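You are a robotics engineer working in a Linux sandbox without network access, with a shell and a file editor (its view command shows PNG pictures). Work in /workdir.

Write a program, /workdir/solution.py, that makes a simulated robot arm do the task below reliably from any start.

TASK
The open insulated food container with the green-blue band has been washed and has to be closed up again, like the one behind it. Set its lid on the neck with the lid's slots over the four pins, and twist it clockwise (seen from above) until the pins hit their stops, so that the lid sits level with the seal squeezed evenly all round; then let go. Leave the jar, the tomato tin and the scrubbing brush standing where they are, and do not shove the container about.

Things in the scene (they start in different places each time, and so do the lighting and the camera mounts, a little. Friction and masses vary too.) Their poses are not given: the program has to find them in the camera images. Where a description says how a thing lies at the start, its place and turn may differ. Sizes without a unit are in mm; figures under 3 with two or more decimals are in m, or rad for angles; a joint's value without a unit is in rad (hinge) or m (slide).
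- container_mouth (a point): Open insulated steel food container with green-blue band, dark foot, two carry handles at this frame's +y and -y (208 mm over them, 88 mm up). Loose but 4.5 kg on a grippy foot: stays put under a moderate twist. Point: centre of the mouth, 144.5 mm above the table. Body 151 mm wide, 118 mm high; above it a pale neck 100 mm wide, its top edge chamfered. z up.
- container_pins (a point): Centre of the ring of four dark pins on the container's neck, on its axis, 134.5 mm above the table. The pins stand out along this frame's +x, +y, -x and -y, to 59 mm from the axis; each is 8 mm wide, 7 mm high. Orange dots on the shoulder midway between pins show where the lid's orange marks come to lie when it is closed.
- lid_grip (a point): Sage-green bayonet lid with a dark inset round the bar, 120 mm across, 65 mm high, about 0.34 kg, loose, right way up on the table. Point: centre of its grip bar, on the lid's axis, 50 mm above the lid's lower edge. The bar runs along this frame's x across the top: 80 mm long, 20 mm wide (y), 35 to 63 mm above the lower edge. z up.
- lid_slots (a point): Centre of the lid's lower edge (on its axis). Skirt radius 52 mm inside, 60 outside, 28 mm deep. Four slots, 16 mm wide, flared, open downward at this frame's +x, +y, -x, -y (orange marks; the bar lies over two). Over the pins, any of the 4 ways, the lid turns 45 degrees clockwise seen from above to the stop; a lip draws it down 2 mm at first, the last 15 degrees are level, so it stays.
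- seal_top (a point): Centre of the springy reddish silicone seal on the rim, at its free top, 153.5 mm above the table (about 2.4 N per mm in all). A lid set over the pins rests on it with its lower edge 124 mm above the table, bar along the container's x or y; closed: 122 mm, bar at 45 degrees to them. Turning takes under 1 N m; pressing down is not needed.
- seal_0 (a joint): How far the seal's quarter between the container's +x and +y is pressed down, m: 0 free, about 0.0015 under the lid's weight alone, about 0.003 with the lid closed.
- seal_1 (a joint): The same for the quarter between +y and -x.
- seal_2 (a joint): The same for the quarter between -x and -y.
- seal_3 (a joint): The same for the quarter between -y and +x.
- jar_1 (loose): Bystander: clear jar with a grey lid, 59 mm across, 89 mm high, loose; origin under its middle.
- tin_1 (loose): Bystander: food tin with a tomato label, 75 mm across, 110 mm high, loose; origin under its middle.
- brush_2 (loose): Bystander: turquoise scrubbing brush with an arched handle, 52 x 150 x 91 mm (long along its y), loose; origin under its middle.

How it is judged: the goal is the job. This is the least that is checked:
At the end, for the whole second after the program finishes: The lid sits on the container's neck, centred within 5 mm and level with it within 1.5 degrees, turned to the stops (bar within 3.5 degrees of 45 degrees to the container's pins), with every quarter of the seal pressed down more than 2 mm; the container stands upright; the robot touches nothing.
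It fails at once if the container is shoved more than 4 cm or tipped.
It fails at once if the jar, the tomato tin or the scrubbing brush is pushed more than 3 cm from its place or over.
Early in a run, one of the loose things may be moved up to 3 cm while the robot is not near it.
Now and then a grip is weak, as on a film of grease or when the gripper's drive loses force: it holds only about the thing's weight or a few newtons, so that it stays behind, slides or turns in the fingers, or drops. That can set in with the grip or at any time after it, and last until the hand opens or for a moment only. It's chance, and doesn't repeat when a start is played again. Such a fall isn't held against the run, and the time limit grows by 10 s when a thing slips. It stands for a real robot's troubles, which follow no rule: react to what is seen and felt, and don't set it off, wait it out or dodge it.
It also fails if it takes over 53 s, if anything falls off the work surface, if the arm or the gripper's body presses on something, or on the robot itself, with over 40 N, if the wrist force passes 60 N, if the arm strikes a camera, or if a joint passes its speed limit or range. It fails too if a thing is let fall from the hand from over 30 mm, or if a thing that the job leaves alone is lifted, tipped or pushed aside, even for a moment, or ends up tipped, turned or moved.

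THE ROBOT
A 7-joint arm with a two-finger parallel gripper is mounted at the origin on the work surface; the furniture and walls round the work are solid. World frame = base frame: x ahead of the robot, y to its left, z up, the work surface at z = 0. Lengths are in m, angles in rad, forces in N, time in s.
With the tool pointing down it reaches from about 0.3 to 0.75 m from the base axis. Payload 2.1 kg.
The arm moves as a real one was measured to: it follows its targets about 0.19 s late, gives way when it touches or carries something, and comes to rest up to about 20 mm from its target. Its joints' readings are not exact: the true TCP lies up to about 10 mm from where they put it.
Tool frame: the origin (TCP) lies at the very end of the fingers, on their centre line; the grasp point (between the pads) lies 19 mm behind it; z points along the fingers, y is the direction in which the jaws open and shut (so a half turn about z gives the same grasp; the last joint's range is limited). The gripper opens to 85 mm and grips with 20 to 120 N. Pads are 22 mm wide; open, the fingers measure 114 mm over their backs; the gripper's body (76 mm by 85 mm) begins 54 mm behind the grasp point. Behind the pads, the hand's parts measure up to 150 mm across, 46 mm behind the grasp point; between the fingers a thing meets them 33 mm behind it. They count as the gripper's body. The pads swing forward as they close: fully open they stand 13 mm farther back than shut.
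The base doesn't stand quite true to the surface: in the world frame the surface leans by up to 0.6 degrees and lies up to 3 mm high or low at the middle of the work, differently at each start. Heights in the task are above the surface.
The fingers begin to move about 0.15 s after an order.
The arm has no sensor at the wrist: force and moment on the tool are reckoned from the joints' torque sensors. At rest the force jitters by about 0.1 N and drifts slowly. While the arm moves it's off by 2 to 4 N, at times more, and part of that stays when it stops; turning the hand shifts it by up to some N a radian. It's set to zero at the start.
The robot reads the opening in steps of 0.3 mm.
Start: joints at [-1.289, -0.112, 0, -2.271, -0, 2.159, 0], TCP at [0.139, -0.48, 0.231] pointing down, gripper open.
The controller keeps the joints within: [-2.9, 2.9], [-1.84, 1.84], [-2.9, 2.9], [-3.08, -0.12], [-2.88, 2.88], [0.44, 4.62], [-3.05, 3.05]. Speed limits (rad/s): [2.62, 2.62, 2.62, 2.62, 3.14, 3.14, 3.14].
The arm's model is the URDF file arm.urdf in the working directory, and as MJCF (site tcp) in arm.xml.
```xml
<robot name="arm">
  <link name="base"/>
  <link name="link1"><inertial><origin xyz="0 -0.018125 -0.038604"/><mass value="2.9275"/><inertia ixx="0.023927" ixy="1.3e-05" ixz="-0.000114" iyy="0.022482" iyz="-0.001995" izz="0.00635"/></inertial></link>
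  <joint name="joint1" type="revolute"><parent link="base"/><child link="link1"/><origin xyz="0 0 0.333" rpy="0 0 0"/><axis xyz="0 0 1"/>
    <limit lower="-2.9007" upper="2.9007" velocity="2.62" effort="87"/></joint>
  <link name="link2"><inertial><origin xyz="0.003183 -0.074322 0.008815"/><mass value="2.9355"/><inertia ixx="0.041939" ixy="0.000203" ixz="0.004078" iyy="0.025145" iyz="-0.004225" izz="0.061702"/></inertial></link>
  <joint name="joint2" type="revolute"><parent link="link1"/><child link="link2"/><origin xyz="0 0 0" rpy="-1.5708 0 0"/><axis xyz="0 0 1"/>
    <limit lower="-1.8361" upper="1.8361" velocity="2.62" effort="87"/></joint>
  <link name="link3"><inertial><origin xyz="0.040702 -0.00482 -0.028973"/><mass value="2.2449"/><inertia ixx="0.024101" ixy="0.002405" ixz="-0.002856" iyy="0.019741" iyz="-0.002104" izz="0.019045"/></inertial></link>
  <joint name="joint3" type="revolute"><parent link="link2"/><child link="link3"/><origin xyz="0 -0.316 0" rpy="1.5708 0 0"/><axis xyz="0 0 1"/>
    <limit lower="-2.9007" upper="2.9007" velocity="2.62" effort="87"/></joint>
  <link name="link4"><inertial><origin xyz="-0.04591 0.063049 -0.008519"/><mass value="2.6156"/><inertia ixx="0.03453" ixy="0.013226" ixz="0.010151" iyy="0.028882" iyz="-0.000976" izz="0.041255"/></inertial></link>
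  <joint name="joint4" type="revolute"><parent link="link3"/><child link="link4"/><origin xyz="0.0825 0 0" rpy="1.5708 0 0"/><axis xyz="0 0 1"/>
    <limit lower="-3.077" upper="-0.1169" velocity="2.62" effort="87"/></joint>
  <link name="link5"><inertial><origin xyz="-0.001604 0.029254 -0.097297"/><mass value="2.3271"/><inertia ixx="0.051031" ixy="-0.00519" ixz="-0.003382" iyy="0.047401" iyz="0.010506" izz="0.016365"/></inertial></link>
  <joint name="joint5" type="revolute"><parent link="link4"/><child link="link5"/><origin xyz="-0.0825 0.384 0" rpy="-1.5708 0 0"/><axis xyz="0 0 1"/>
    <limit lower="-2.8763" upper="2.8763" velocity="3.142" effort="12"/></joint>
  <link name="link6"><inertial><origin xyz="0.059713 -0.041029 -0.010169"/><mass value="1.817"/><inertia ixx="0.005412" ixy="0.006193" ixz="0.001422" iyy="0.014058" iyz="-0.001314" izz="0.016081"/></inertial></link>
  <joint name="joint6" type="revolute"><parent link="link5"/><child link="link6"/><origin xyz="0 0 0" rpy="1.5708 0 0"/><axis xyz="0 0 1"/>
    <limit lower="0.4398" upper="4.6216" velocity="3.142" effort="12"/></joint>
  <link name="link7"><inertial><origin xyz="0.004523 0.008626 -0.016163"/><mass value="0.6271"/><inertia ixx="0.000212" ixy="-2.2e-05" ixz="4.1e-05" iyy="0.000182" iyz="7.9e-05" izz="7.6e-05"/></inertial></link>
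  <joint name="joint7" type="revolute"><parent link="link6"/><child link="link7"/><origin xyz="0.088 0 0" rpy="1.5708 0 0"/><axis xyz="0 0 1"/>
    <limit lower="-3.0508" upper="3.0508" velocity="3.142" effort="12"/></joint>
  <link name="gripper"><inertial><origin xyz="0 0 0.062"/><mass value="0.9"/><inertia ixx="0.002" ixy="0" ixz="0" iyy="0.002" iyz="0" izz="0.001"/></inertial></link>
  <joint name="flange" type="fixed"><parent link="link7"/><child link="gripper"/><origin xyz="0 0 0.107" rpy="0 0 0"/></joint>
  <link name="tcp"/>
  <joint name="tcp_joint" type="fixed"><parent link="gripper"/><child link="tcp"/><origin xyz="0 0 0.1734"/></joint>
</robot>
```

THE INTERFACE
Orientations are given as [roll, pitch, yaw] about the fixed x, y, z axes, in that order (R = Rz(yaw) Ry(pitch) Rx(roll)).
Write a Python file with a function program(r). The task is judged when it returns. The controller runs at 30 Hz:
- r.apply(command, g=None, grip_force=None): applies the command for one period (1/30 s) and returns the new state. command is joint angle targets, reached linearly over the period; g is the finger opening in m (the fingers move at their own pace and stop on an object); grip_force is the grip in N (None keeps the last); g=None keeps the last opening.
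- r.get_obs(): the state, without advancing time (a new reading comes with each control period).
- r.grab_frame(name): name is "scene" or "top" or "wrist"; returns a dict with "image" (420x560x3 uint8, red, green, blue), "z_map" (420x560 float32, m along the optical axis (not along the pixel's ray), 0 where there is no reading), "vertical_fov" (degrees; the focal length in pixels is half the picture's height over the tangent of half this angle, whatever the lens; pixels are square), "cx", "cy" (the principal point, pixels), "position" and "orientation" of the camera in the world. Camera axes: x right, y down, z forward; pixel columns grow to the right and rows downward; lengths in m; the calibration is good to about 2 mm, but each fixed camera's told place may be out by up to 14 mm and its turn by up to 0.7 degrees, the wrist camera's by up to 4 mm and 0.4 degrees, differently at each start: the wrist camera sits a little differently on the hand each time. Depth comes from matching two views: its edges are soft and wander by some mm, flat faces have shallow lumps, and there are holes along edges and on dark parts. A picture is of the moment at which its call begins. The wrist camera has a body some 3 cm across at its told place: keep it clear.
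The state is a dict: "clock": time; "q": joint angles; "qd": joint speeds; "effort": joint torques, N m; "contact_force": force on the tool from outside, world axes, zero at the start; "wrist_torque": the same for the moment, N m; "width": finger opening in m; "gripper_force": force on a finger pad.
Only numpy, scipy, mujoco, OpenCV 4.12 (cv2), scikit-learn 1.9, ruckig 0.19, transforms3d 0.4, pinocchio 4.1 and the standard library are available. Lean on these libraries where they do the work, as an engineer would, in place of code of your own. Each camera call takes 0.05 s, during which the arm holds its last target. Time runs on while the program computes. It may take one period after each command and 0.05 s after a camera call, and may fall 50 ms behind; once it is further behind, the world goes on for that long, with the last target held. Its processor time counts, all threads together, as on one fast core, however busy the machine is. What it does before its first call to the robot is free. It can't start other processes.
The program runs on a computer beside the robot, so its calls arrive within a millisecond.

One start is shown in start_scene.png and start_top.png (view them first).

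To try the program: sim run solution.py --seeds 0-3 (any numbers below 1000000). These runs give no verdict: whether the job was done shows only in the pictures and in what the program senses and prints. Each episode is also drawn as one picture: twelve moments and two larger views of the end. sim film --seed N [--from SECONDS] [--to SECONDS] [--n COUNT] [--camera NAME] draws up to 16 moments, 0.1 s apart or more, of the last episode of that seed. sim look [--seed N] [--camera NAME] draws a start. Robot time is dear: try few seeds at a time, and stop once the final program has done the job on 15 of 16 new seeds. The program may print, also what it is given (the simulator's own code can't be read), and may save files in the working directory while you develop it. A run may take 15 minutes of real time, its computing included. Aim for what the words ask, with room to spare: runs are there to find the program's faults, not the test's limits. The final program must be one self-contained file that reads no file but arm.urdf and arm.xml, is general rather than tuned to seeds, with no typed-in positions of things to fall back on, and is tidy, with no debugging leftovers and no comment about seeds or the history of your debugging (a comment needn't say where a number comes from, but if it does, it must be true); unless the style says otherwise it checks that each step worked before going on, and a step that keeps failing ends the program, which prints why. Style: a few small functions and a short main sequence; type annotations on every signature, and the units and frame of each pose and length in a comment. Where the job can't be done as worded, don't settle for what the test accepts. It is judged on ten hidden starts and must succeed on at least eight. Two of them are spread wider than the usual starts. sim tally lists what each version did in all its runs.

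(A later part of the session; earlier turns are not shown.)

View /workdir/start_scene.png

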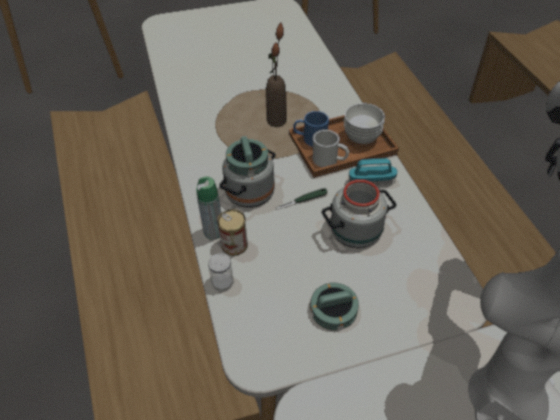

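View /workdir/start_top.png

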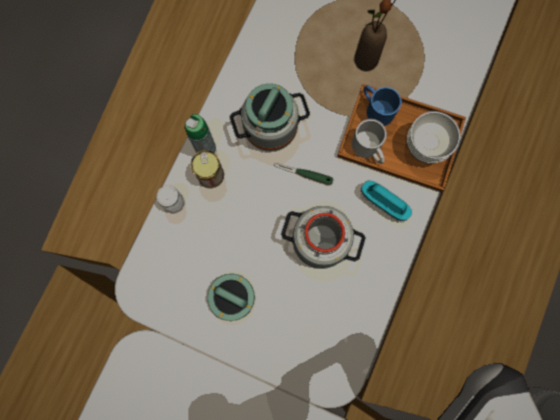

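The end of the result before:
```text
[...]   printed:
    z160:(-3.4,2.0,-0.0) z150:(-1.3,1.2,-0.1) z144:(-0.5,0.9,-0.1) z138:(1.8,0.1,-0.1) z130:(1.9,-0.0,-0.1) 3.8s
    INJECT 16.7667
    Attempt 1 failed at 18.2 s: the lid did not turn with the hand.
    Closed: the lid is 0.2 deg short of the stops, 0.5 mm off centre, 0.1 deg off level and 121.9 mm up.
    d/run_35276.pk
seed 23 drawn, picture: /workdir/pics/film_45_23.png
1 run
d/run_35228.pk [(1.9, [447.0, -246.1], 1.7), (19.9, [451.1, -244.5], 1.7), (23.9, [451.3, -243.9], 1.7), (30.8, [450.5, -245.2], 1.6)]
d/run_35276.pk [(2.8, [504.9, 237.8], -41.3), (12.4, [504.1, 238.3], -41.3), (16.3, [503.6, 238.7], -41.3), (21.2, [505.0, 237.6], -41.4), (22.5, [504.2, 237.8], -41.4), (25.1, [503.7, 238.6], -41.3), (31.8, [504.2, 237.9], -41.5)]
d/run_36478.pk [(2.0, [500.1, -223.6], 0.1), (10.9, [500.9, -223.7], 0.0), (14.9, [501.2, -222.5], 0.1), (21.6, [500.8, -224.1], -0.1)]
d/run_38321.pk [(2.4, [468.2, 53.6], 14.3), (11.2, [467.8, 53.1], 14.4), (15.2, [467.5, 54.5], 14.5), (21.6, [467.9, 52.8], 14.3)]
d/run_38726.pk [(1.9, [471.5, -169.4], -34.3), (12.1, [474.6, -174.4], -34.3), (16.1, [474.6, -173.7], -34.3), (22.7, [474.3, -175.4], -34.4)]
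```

```bash
cd /workdir; sed -n 1,60p solution.py; sed -n '/^def measure_container/,/^def spot_container/p' solution.py; awk 'length>112' solution.py; wc -l solution.py; sim run solution.py --seeds 1000-1007
```

```bash
cd /workdir; sim run solution.py --seeds 1008-1015
```

```text
"""Close the insulated food container: pick up its bayonet lid, seat it over the pins, twist it home.

Lengths are in m, angles in rad, forces in N, times in s. A Pose is a 4x4 matrix in the world frame
unless a comment names another frame. All frames have z up:
  container: on its axis at table level, x through a pin
  lid:       centre of its lower edge, x along the grip bar
  hand:      the tool frame turned half round about x (origin at the TCP, fingers along -z)
"""
from collections import deque
from contextlib import suppress
from dataclasses import dataclass
from itertools import combinations
from typing import Any, Callable, NamedTuple, Optional

import cv2
import mujoco
import numpy as np
import ruckig
from scipy.spatial.transform import Rotation
from sklearn.linear_model import RANSACRegressor

Array = np.ndarray
Pose = np.ndarray

# Container frame, m.
SEAL_RADIUS, SEAL_TOP = 0.044, 0.1535
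DOT_RADIUS, DOT_HEIGHT = 0.0658, 0.116    # orange dots on the shoulder
CLOSED_HEIGHT = 0.122                     # lid's lower edge, twisted home
ENTERED_HEIGHT = 0.129                    # below this the pins must be in the slots
PRESSED_HEIGHT = 0.115                    # target for the lower edge: presses with a few N
CARRY_HEIGHT = 0.185                      # lid's lower edge on the way to the neck
# Lid frame, m.
MARK_RADIUS, LID_TOP = 0.0498, 0.035      # orange marks on the lid's top face
BAR_WIDTH = 0.020
GRIP_HEIGHT = 0.040                       # TCP while gripping the bar
TWIST = np.radians(45)                    # clockwise, from the slots to the stops

OPENING = 0.055                           # m, round the bar
GRIP_FORCE = 100.0                        # N
STOP_TORQUE = 0.15                        # N m above the running torque
DT = 1 / 30                               # s
ATTEMPTS = 4

# Bounds in OpenCV's hue, saturation, value; hue wraps round at 180.
RED = ((172, 110, 35), (7, 255, 255))
ORANGE = ((7, 75, 40), (31, 255, 255))
SAGE = ((50, 20, 18), (92, 100, 255))
MIN_DOT_AREA, MIN_MARK_AREA = 15e-6, 35e-6    # m^2; smaller spots are partly hidden

# Speed and acceleration: m/s, m/s^2, rad/s, rad/s^2.
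FAST = (0.45, 1.2, 1.5, 4.0)
CARRY = (0.30, 0.8, 1.0, 3.0)
NEAR = (0.12, 0.5, 0.7, 2.5)
TOUCH = (0.04, 0.3, 0.25, 1.5)
CREEP = (0.02, 0.3, 0.09, 1.5)


class StepFailed(Exception):
    """A step's check did not pass; the message says why."""

def measure_container(view: View, near: Array) -> Pose:
    """Container's pose, any of its four ways, from a wrist view; `near` is its rough place (m)."""
    points = view.points[::4, ::4].reshape(-1, 3)
    table = fit_plane(points[(np.abs(points[:, 2]) < 0.03)
                             & (np.linalg.norm(points[:, :2] - near[:2], axis=1) < 0.25)], near)
    spots = orange_spots(view, table @ pose(z=DOT_HEIGHT), MIN_DOT_AREA)
    return table @ fit_cross(spots, DOT_RADIUS, "the dots on the container") @ pose(yaw=TWIST)


def recentre(view: View, container: Pose) -> Pose:
    """Container's pose, shifted onto those of its dots that a wrist view shows; one is enough."""
    spots = orange_spots(view, container @ pose(z=DOT_HEIGHT), MIN_DOT_AREA)
    dots = DOT_RADIUS * np.exp(1j * TWIST) * 1j ** np.arange(4)
    shifts = [spot - dot for spot in spots for dot in dots if abs(spot - dot) < 0.012]
    shift = np.mean(shifts) if shifts else 0j
    return container @ pose(shift.real, shift.imag)


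def measure_lid(view: View, near: Array) -> Pose:
    """Lid's pose, either way round, from a wrist view; `near` is roughly its top's centre (m)."""
    def on_marks(plane: Pose) -> Pose:
        return plane @ fit_cross(orange_spots(view, plane, MIN_MARK_AREA), MARK_RADIUS, "the lid's marks")

    points = view.points[coloured(view, SAGE)]
    points = points[np.linalg.norm(points - near, axis=1) < 0.09]
    top = on_marks(fit_plane(points, near))
    # The rounded edge and the bar's foot bias the first plane, so fit again on the flat band alone.
    x, y, z = local(top, points).T
    band = points[(np.abs(np.hypot(x, y) - MARK_RADIUS) < 0.004) & (np.abs(z) < 0.004)]
    top = on_marks(fit_plane(band, top[:3, 3]))
    points = local(top, points)
    bar = np.abs(points[(points[:, 2] > 0.012) & (np.hypot(points[:, 0], points[:, 1]) < 0.045), :2])
    if len(bar) < 50:
        raise StepFailed("cannot see the lid's bar")
    return top @ pose(z=-LID_TOP, yaw=0 if bar[:, 0].mean() > bar[:, 1].mean() else np.pi / 2)


def spot_container(view: View) -> Optional[Array]:
    return View(cv2.cvtColor(frame["image"], cv2.COLOR_RGB2HSV), eye + rays * depth[..., None], rays, eye, focal)
    return container @ pose(x, y, CLOSED_HEIGHT - 0.003, yaw=yaw_of(on_neck) - angle), relative(lid, hand), angle
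631 solution.py
seed 1000: ran (22.77 s, 0.15 s of it while the program computed)
  peaks (forces smoothed over 0.04 s; joint_speed as a share of its limit): {'wrist_N': 8.49, 'joint_speed': 0.52}
  printed:
    Closed: the lid is 0.3 deg short of the stops, 0.1 mm off centre, 0.1 deg off level and 121.6 mm up.
seed 1001: ran (23.36 s, 0.11 s of it while the program computed)
  peaks (forces smoothed over 0.04 s; joint_speed as a share of its limit): {'wrist_N': 7.81, 'joint_speed': 0.58}
  printed:
    Closed: the lid is 0.4 deg short of the stops, 0.9 mm off centre, 0.3 deg off level and 122.5 mm up.
seed 1002: ran (23.68 s, 0.1 s of it while the program computed)
  peaks (forces smoothed over 0.04 s; joint_speed as a share of its limit): {'wrist_N': 7.51, 'joint_speed': 0.54}
  printed:
    Closed: the lid is 0.7 deg short of the stops, 0.4 mm off centre, 0.1 deg off level and 122.0 mm up.
seed 1003: ran (23.45 s, 0.1 s of it while the program computed)
  peaks (forces smoothed over 0.04 s; joint_speed as a share of its limit): {'wrist_N': 6.21, 'joint_speed': 0.55}
  printed:
    Closed: the lid is 0.4 deg short of the stops, 0.2 mm off centre, 0.2 deg off level and 121.9 mm up.
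seed 1004: ran (23.85 s, 0.1 s of it while the program computed)
  peaks (forces smoothed over 0.04 s; joint_speed as a share of its limit): {'wrist_N': 7.97, 'joint_speed': 0.57}
  printed:
    Closed: the lid is 0.6 deg short of the stops, 0.2 mm off centre, 0.1 deg off level and 122.2 mm up.
seed 1005: ran (33.37 s, 0.15 s of it while the program computed)
  peaks (forces smoothed over 0.04 s; joint_speed as a share of its limit): {'wrist_N': 6.91, 'joint_speed': 0.56}
  printed:
    Attempt 1 failed at 9.5 s: the lid slipped out of the fingers.
    Closed: the lid is 0.3 deg short of the stops, 0.4 mm off centre, 0.1 deg off level and 122.3 mm up.
seed 1006: ran (23.33 s, 0.05 s of it while the program computed)
  peaks (forces smoothed over 0.04 s; joint_speed as a share of its limit): {'wrist_N': 6.45, 'joint_speed': 0.58}
  printed:
    Closed: the lid is 0.7 deg short of the stops, 0.9 mm off centre, 0.0 deg off level and 121.3 mm up.
seed 1007: ran (23.26 s, 0.11 s of it while the program computed)
  peaks (forces smoothed over 0.04 s; joint_speed as a share of its limit): {'wrist_N': 5.98, 'joint_speed': 0.59}
  printed:
    Closed: the lid is 0.2 deg short of the stops, 0.5 mm off centre, 0.3 deg off level and 122.1 mm up.
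seed 1000 drawn, picture: /workdir/pics/film_53_1000.png
seed 1001 drawn, picture: /workdir/pics/film_53_1001.png
seed 1002 drawn, picture: /workdir/pics/film_53_1002.png
seed 1003 drawn, picture: /workdir/pics/film_53_1003.png
seed 1004 drawn, picture: /workdir/pics/film_53_1004.png
seed 1005 drawn, picture: /workdir/pics/film_53_1005.png
seed 1006 drawn, picture: /workdir/pics/film_53_1006.png
seed 1007 drawn, picture: /workdir/pics/film_53_1007.png
8 run
```

```text
seed 1008: ran (23.17 s, 0.16 s of it while the program computed)
  peaks (forces smoothed over 0.04 s; joint_speed as a share of its limit): {'wrist_N': 6.58, 'joint_speed': 0.59}
  printed:
    Closed: the lid is 0.1 deg short of the stops, 0.5 mm off centre, 0.1 deg off level and 122.2 mm up.
seed 1009: ran (24.53 s, 0.15 s of it while the program computed)
  peaks (forces smoothed over 0.04 s; joint_speed as a share of its limit): {'wrist_N': 8.66, 'joint_speed': 0.55}
  printed:
    Closed: the lid is 0.3 deg short of the stops, 0.5 mm off centre, 0.1 deg off level and 121.7 mm up.
seed 1010: ran (24.17 s, 0.16 s of it while the program computed)
  peaks (forces smoothed over 0.04 s; joint_speed as a share of its limit): {'wrist_N': 7.21, 'joint_speed': 0.48}
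  printed:
    Closed: the lid is 1.9 deg short of the stops, 2.2 mm off centre, 0.0 deg off level and 122.0 mm up.
seed 1011: ran (23.13 s, 0.15 s of it while the program computed)
  peaks (forces smoothed over 0.04 s; joint_speed as a share of its limit): {'wrist_N': 8.67, 'joint_speed': 0.56}
  printed:
    Closed: the lid is 0.3 deg short of the stops, 0.7 mm off centre, 0.2 deg off level and 121.8 mm up.
seed 1012: ran (24.63 s, 0.05 s of it while the program computed)
  peaks (forces smoothed over 0.04 s; joint_speed as a share of its limit): {'wrist_N': 5.99, 'joint_speed': 0.54}
  printed:
    Closed: the lid is 0.4 deg short of the stops, 0.5 mm off centre, 0.3 deg off level and 121.6 mm up.
seed 1013: ran (24.27 s, 0.05 s of it while the program computed)
  peaks (forces smoothed over 0.04 s; joint_speed as a share of its limit): {'wrist_N': 7.37, 'joint_speed': 0.55}
  printed:
    Closed: the lid is 0.5 deg short of the stops, 0.3 mm off centre, 0.1 deg off level and 121.8 mm up.
seed 1014: ran (23.12 s)
  peaks (forces smoothed over 0.04 s; joint_speed as a share of its limit): {'wrist_N': 6.49, 'joint_speed': 0.53}
  printed:
    Closed: the lid is 0.3 deg short of the stops, 0.2 mm off centre, 0.1 deg off level and 121.6 mm up.
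seed 1015: ran (22.92 s)
  peaks (forces smoothed over 0.04 s; joint_speed as a share of its limit): {'wrist_N': 7.91, 'joint_speed': 0.58}
  printed:
    Closed: the lid is 0.5 deg short of the stops, 0.7 mm off centre, 0.2 deg off level and 122.1 mm up.
seed 1008 drawn, picture: /workdir/pics/film_61_1008.png
seed 1009 drawn, picture: /workdir/pics/film_61_1009.png
seed 1010 drawn, picture: /workdir/pics/film_61_1010.png
seed 1011 drawn, picture: /workdir/pics/film_61_1011.png
seed 1012 drawn, picture: /workdir/pics/film_61_1012.png
seed 1013 drawn, picture: /workdir/pics/film_61_1013.png
seed 1014 drawn, picture: /workdir/pics/film_61_1014.png
seed 1015 drawn, picture: /workdir/pics/film_61_1015.png
8 run
```

View /workdir/pics/film_53_1005.png

View /workdir/pics/film_61_1010.png

```bash
cd /workdir; grep -n '^def \|^class ' solution.py | awk -F'[ (:]' '{print $3}' | sort | uniq -d; sed -n '/^def search/,$p' solution.py; sim tally
```

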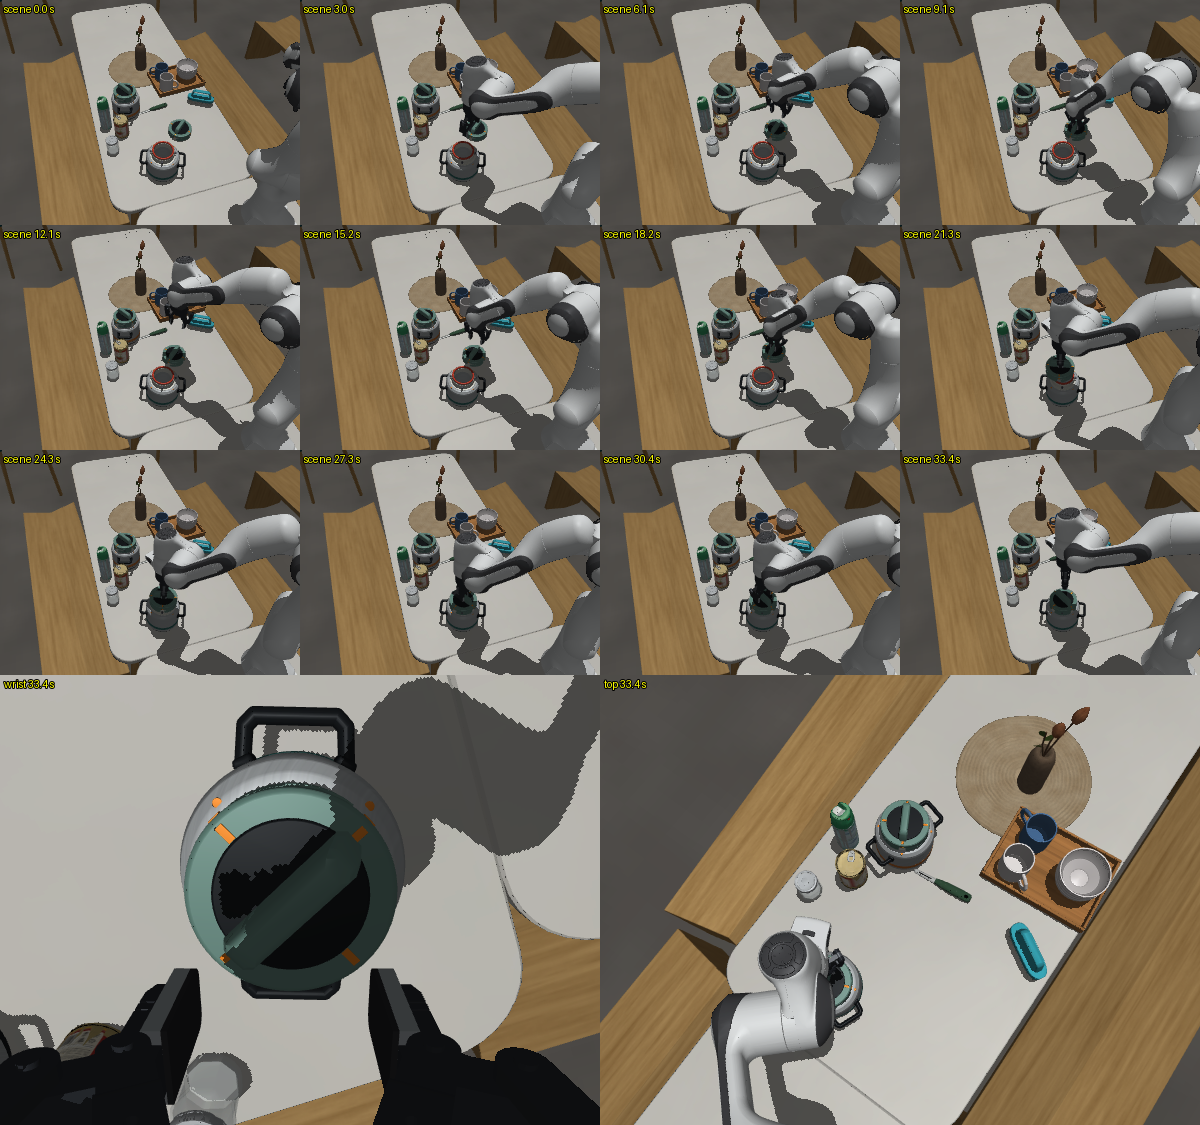

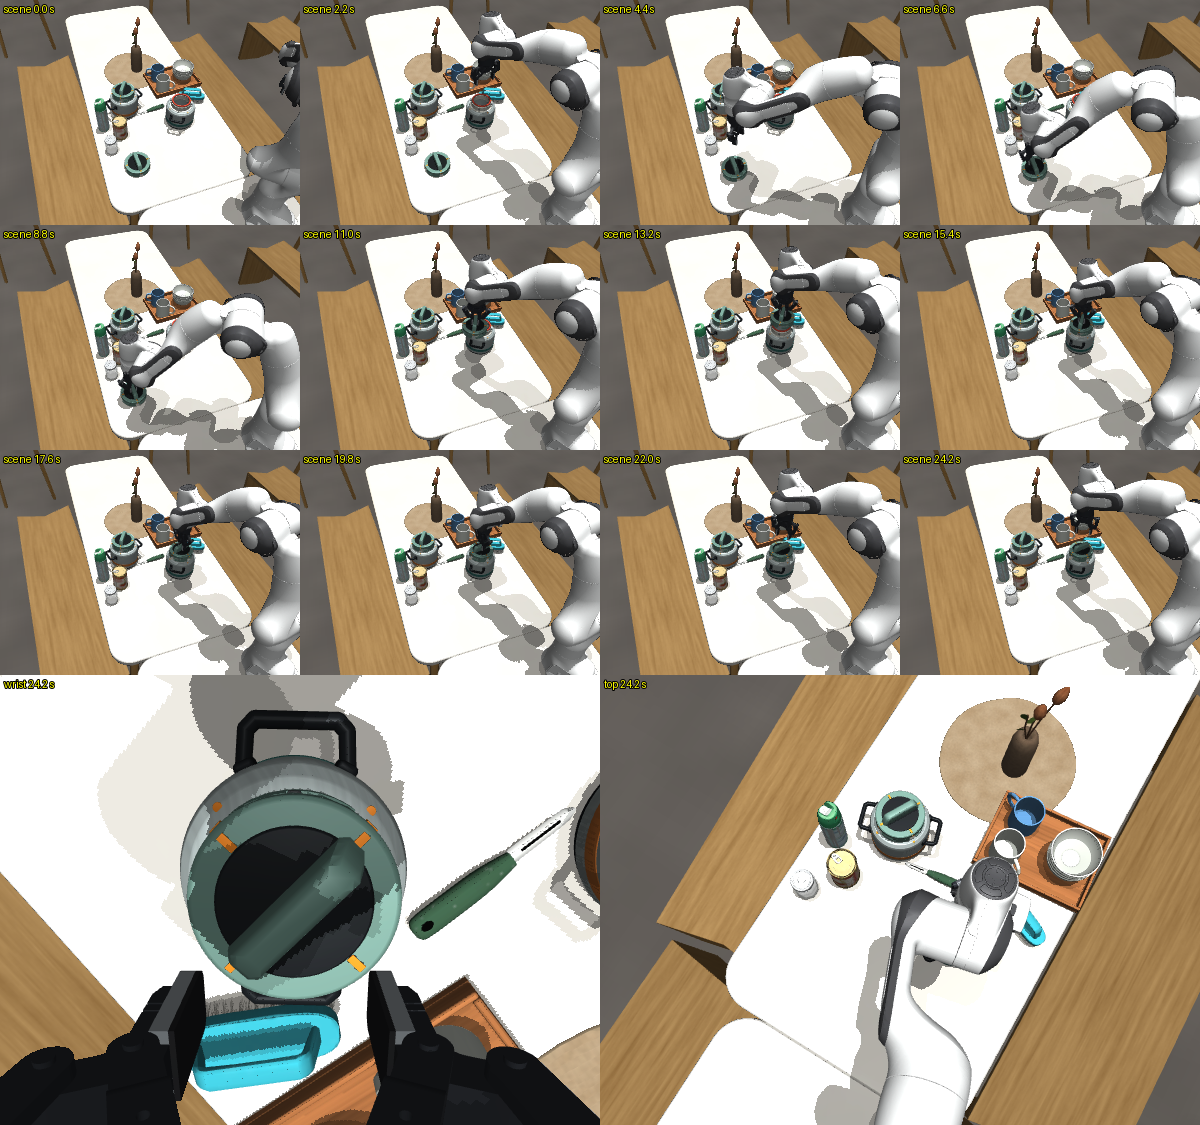

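```text
def search(arm: Arm, cameras: tuple, spot: Callable[[View], Optional[Array]]) -> Optional[Array]:
    """Rough world place (m) of a thing, from the first camera that shows it."""
    places = (spot(look(arm, camera)) for camera in cameras)
    return next((place for place in places if place is not None), None)


def lid_top(lid: Pose) -> Array:
    """World place (m) of the centre of the lid's top face."""
    return (lid @ pose(z=LID_TOP))[:3, 3]


def lid_at_hand(view: View, hand: Pose) -> Pose:
    """World pose of the lid at the fingertips of a hand pose, with x the same way as the hand's."""
    lid = measure_lid(view, lid_top(hand @ pose(z=-GRIP_HEIGHT)))
    return lid if relative(hand, lid)[0, 0] > 0 else lid @ pose(yaw=np.pi)


def over_pins(container: Pose, lid: Pose) -> bool:
    """Whether the lid is down on the neck with the pins in its slots."""
    lid = relative(container, lid)
    return np.linalg.norm(lid[:2, 3]) < 0.015 and lid[2, 3] < ENTERED_HEIGHT and tilt(lid) < np.radians(5)


def twist_left(container: Pose, lid: Pose) -> float:
    """Clockwise turn (rad) that a lid over the pins still has to make."""
    return TWIST / 2 + wrap(yaw_of(relative(container, lid)) + TWIST / 2, np.pi / 2)


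# ---------------------------------------------------------------- steps

@dataclass
class Scene:
    """What has been measured so far, as world poses."""
    container: Optional[Pose] = None
    lid_rest: Optional[Pose] = None       # where the lid last lay flat on the table


def view_from_above(arm: Arm, place: Array) -> View:
    """Wrist view from well above a world place (m)."""
    above = pose(place[0], place[1], max(place[2] + 0.12, 0.23))
    arm.move(above @ pose(yaw=azimuth(above)), FAST)
    arm.settle(0.010, 0.6)
    return look(arm, "wrist")


def survey_container(arm: Arm) -> Pose:
    """Find the open container and measure it from above."""
    place = search(arm, ("top", "scene", "wrist"), spot_container)
    if place is None:
        raise StepFailed("cannot find the open container")
    return measure_container(view_from_above(arm, place), place)


def survey_lid(arm: Arm, container: Pose) -> Pose:
    """Find the lid, wherever it lies, and measure it from above."""
    def spot(view: View) -> Optional[Array]:
        return spot_lid(view, container[:3, 3])

    place = search(arm, ("top", "wrist", "scene"), spot)
    if place is None:
        arm.move(arm.start @ pose(z=0.05), FAST)    # out of the fixed cameras' way
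        place = search(arm, ("top", "scene"), spot)
    if place is None:
        raise StepFailed("cannot find the lid")
    return measure_lid(view_from_above(arm, place), place)


def grasp(arm: Arm, lid: Pose) -> None:
    """Grip the lid's bar, after a second look from the side it is gripped from."""
    if tilt(lid) > np.radians(35):
        raise StepFailed("the lid lies too steeply to be gripped")
    arm.set_fingers(OPENING)
    lid = easiest_turn(lid, 2, arm.target)
    arm.move(lid @ pose(z=GRIP_HEIGHT + 0.09), FAST)
    arm.settle(0.005, 0.6)
    lid = lid_at_hand(look(arm, "wrist"), lid @ pose(z=GRIP_HEIGHT))
    arm.move(lid @ pose(z=GRIP_HEIGHT + 0.035), CARRY)
    arm.move(lid @ pose(z=GRIP_HEIGHT), NEAR)
    arm.settle(0.002, 0.7)
    arm.set_fingers(0.0)
    for _ in range(round(1.2 / DT)):
        arm.hold(DT)
        if arm.state["gripper_force"] > 0.6 * GRIP_FORCE:
            break
    arm.hold(0.1)
    if abs(arm.state["width"] - BAR_WIDTH) > 0.005:
        raise StepFailed(f"the fingers stopped {arm.state['width'] * 1000:.0f} mm apart, not on the bar")
    arm.holding = True


def rise(arm: Arm) -> None:
    """Go straight up until a held lid would clear the container."""
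    arm.move(pose(z=max(CARRY_HEIGHT + GRIP_HEIGHT - arm.target[2, 3], 0)) @ arm.target, CARRY)


def carry(arm: Arm, container: Pose) -> tuple[Pose, Pose]:
    """Bring the lid over the neck and measure both in one picture, so that the camera's errors cancel.

    Returns the container's pose, turned the way the lid will go on, and the hand's pose in the lid frame.
    """
    rise(arm)
    container = easiest_turn(container, 4, arm.target)
    for beyond in (0.015, 0.055):         # m past the axis, so that the lid does not hide the dots
        arm.move(container @ pose(x=beyond, z=CARRY_HEIGHT + GRIP_HEIGHT), CARRY)
        arm.settle(0.005, 0.6)
        hand, view = arm.hand(), look(arm, "wrist")
        grip = relative(lid_at_hand(view, hand), hand)
        with suppress(StepFailed):
            seen = measure_container(view, container[:3, 3])
            return seen @ pose(yaw=np.pi / 2 * round(yaw_of(relative(seen, container)) / (np.pi / 2))), grip
    raise StepFailed("cannot see the container's dots past the lid")


def seat(arm: Arm, container: Pose, grip: Pose) -> None:
    """Lower the lid over the pins onto the seal; `grip` is the hand's pose in the lid frame."""
    def entered() -> bool:
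        return over_pins(container, arm.hand() @ np.linalg.inv(grip))

    arm.move(container @ pose(z=CARRY_HEIGHT - 0.005) @ grip, NEAR)
    # A steady descent keeps the joints sliding, so the trim can centre the lid before it touches.
    arm.move(container @ pose(z=SEAL_TOP - 0.012) @ grip, CREEP)
    pressed = container @ pose(z=PRESSED_HEIGHT)
    arm.move(pressed @ grip, TOUCH, trimming=False)
    arm.hold(0.3)
    # If it has caught on the neck or the pins, work it round in a small circle.
    for x, y, yaw in ((0.007, 0, 0.07), (0, 0.007, -0.07), (-0.007, 0, 0.07), (0, -0.007, -0.07), (0, 0, 0)):
        if entered():
            return
        arm.move(pressed @ pose(x, y, yaw=yaw) @ grip, TOUCH, trimming=False)
    if not entered():
        raise StepFailed("the lid does not go down over the pins")


def aim_twist(arm: Arm, container: Pose) -> tuple[Pose, Pose, float]:
    """Look at the gripped lid on the neck.

    Returns its target pose at the stops, the hand's pose in the lid frame and the turn left (rad).
    """
    arm.relax()
    hand, view = arm.hand(), look(arm, "wrist")
    lid, container = lid_at_hand(view, hand), recentre(view, container)
    if not over_pins(container, lid):
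        raise StepFailed("the lid is not down over the pins")
    angle, on_neck = twist_left(container, lid), relative(container, lid)
    # Off centre, one pin would meet its stop before the rest; aim past the axis to beat joint friction.
    x, y = -np.clip(on_neck[:2, 3], -0.003, 0.003)
    return container @ pose(x, y, CLOSED_HEIGHT - 0.003, yaw=yaw_of(on_neck) - angle), relative(lid, hand), angle


def twist(arm: Arm, container: Pose) -> None:
    """Turn the lid clockwise until the stops are felt, and no further, or the container would turn."""
    closed, grip, angle = aim_twist(arm, container)
    if angle > np.radians(12):
        arm.move(closed @ pose(yaw=np.radians(7)) @ grip, NEAR, trimming=False)
        arm.hold(0.3)
        closed, grip, angle = aim_twist(arm, container)
        if angle > np.radians(16):
            raise StepFailed("the lid did not turn with the hand")
    start = arm.hand()
    arm.move(closed @ pose(yaw=min(angle, np.radians(3))) @ grip, NEAR, trimming=False)
    arm.hold(0.2)
    running_torque = arm.state["wrist_torque"][2]

    def at_stops() -> bool:
        past = -yaw_of(relative(start, arm.hand())) - angle
        resisting = arm.state["wrist_torque"][2] - running_torque > STOP_TORQUE
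        return past > np.radians(-0.3 if resisting else 1.2)

    arm.move(closed @ pose(yaw=-np.radians(8)) @ grip, CREEP, trimming=False, until=at_stops)


def let_go(arm: Arm) -> None:
    """Unload the arm, open the fingers and back away along them."""
    arm.holding = False
    arm.relax()
    arm.hold(0.2)
    arm.set_fingers(max(OPENING, arm.state["width"]))
    arm.hold(0.5)
    arm.move(arm.target @ pose(z=0.05), CARRY)


def inspect(arm: Arm, scene: Scene) -> None:
    """Check from above, with the hand clear, that the lid is closed."""
    arm.move(scene.container @ pose(z=0.26), FAST)
    arm.settle(0.006, 0.6)
    view = look(arm, "wrist")
    scene.container = measure_container(view, scene.container[:3, 3])
    lid = measure_lid(view, lid_top(scene.container @ pose(z=CLOSED_HEIGHT)))
    short, lid = np.degrees(twist_left(scene.container, lid)), relative(scene.container, lid)
    off, lean = np.linalg.norm(lid[:2, 3]), np.degrees(tilt(lid))
    report = (f"the lid is {short:.1f} deg short of the stops, {off * 1000:.1f} mm off centre, "
              f"{lean:.1f} deg off level and {lid[2, 3] * 1000:.1f} mm up")
    if abs(short) > 2 or off > 0.004 or lean > 1.5 or abs(lid[2, 3] - CLOSED_HEIGHT) > 0.002:
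        raise StepFailed(report)
    print(f"Closed: {report}.")


def set_down(arm: Arm, rest: Pose) -> None:
    """Carry the lid back to the pose it rested in, and lower it until the table takes it."""
    rest = easiest_turn(rest, 2, arm.target)
    rise(arm)
    arm.move(rest @ pose(z=CARRY_HEIGHT + GRIP_HEIGHT), CARRY)
    arm.move(rest @ pose(z=GRIP_HEIGHT + 0.03), CARRY)
    hanging = arm.state["contact_force"][2]
    arm.move(rest @ pose(z=GRIP_HEIGHT - 0.005), TOUCH, trimming=False,
             until=lambda: arm.state["contact_force"][2] - hanging > 7)
    arm.hold(0.3)


def back_off(arm: Arm, scene: Scene) -> None:
    """After a failed step: set down a lid that the neck does not hold, free the hand and rise clear."""
    if arm.holding and scene.lid_rest is not None:
        x, y, z = relative(scene.container, arm.hand())[:3, 3]
        if np.hypot(x, y) > 0.015 or z - GRIP_HEIGHT > SEAL_TOP - 0.012:
            try:
                set_down(arm, scene.lid_rest)
            except StepFailed:
                if arm.holding:
                    raise
    let_go(arm)
    rise(arm)


def close_container(arm: Arm, scene: Scene) -> None:
    """One attempt, from wherever the lid now lies."""
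    if scene.container is None:
        scene.container = survey_container(arm)
    lid = survey_lid(arm, scene.container)
    if relative(scene.container, lid)[2, 3] < 0.02 and tilt(lid) < np.radians(5):
        scene.lid_rest = lid
    grasp(arm, lid)
    if over_pins(scene.container, lid):
        scene.container = easiest_turn(scene.container, 4, arm.target)
    else:
        scene.container, grip = carry(arm, scene.container)
        seat(arm, scene.container, grip)
    twist(arm, scene.container)
    let_go(arm)
    inspect(arm, scene)


def program(r: Any) -> None:
    """Close the container, starting afresh from what the cameras show whenever a step fails."""
    arm, scene = Arm(r), Scene()
    for attempt in range(1, ATTEMPTS + 1):
        try:
            close_container(arm, scene)
            return
        except StepFailed as reason:
            print(f"Attempt {attempt} failed at {arm.state['clock']:.1f} s: {reason}.")
        try:
            back_off(arm, scene)
        except StepFailed as reason:
            print(f"Stopping, as the hand cannot get clear: {reason}.")
            return
    print(f"Giving up: the container is not closed after {ATTEMPTS} attempts.")
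version 1, probe.py: 4 runs, on seeds 0-3; peak wrist force 0 N, highest fall 0 mm, largest shift of a thing to be left alone 0 mm
version 2, probe2.py: 2 runs, on seeds 0-1; peak wrist force 1 N, highest fall 0 mm, largest shift of a thing to be left alone 0 mm
version 3, dbg.py: 11 runs, on seeds 0-10; peak wrist force 10 N, highest fall 0 mm, largest shift of a thing to be left alone 1 mm
version 4, dbg.py: 20 runs, on seeds 3-5,10-17,30-37; peak wrist force 10 N, highest fall 0 mm, largest shift of a thing to be left alone 1 mm
version 5, fA.py: 2 runs, on seeds 20; peak wrist force 9 N, highest fall 0 mm, largest shift of a thing to be left alone 0 mm
version 6, fB.py: 1 runs, on seeds 21; peak wrist force 9 N, highest fall 148 mm, largest shift of a thing to be left alone 0 mm
version 7, fC.py: 1 runs, on seeds 22; peak wrist force 6 N, highest fall 28 mm, largest shift of a thing to be left alone 0 mm
version 8, fD.py: 2 runs, on seeds 23; peak wrist force 7 N, highest fall 0 mm, largest shift of a thing to be left alone 0 mm
version 9, fE.py: 1 runs, on seeds 24; peak wrist force 14 N, highest fall 0 mm, largest shift of a thing to be left alone 0 mm
version 10, fF.py: 1 runs, on seeds 25; peak wrist force 22 N, highest fall 0 mm, largest shift of a thing to be left alone 1 mm
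version 11, solution.py as it stands: 16 runs, on seeds 1000-1015; peak wrist force 9 N, highest fall 14 mm, largest shift of a thing to be left alone 0 mm
```

```bash
cd /workdir; rm -rf d old __pycache__ a.png v.py t[1-9].py f[A-F].py mk.py ed.py off.py dbg.py probe.py probe2.py; ls
```

```text
arm.urdf
arm.xml
pics
solution.py
start_scene.png
start_top.png
```

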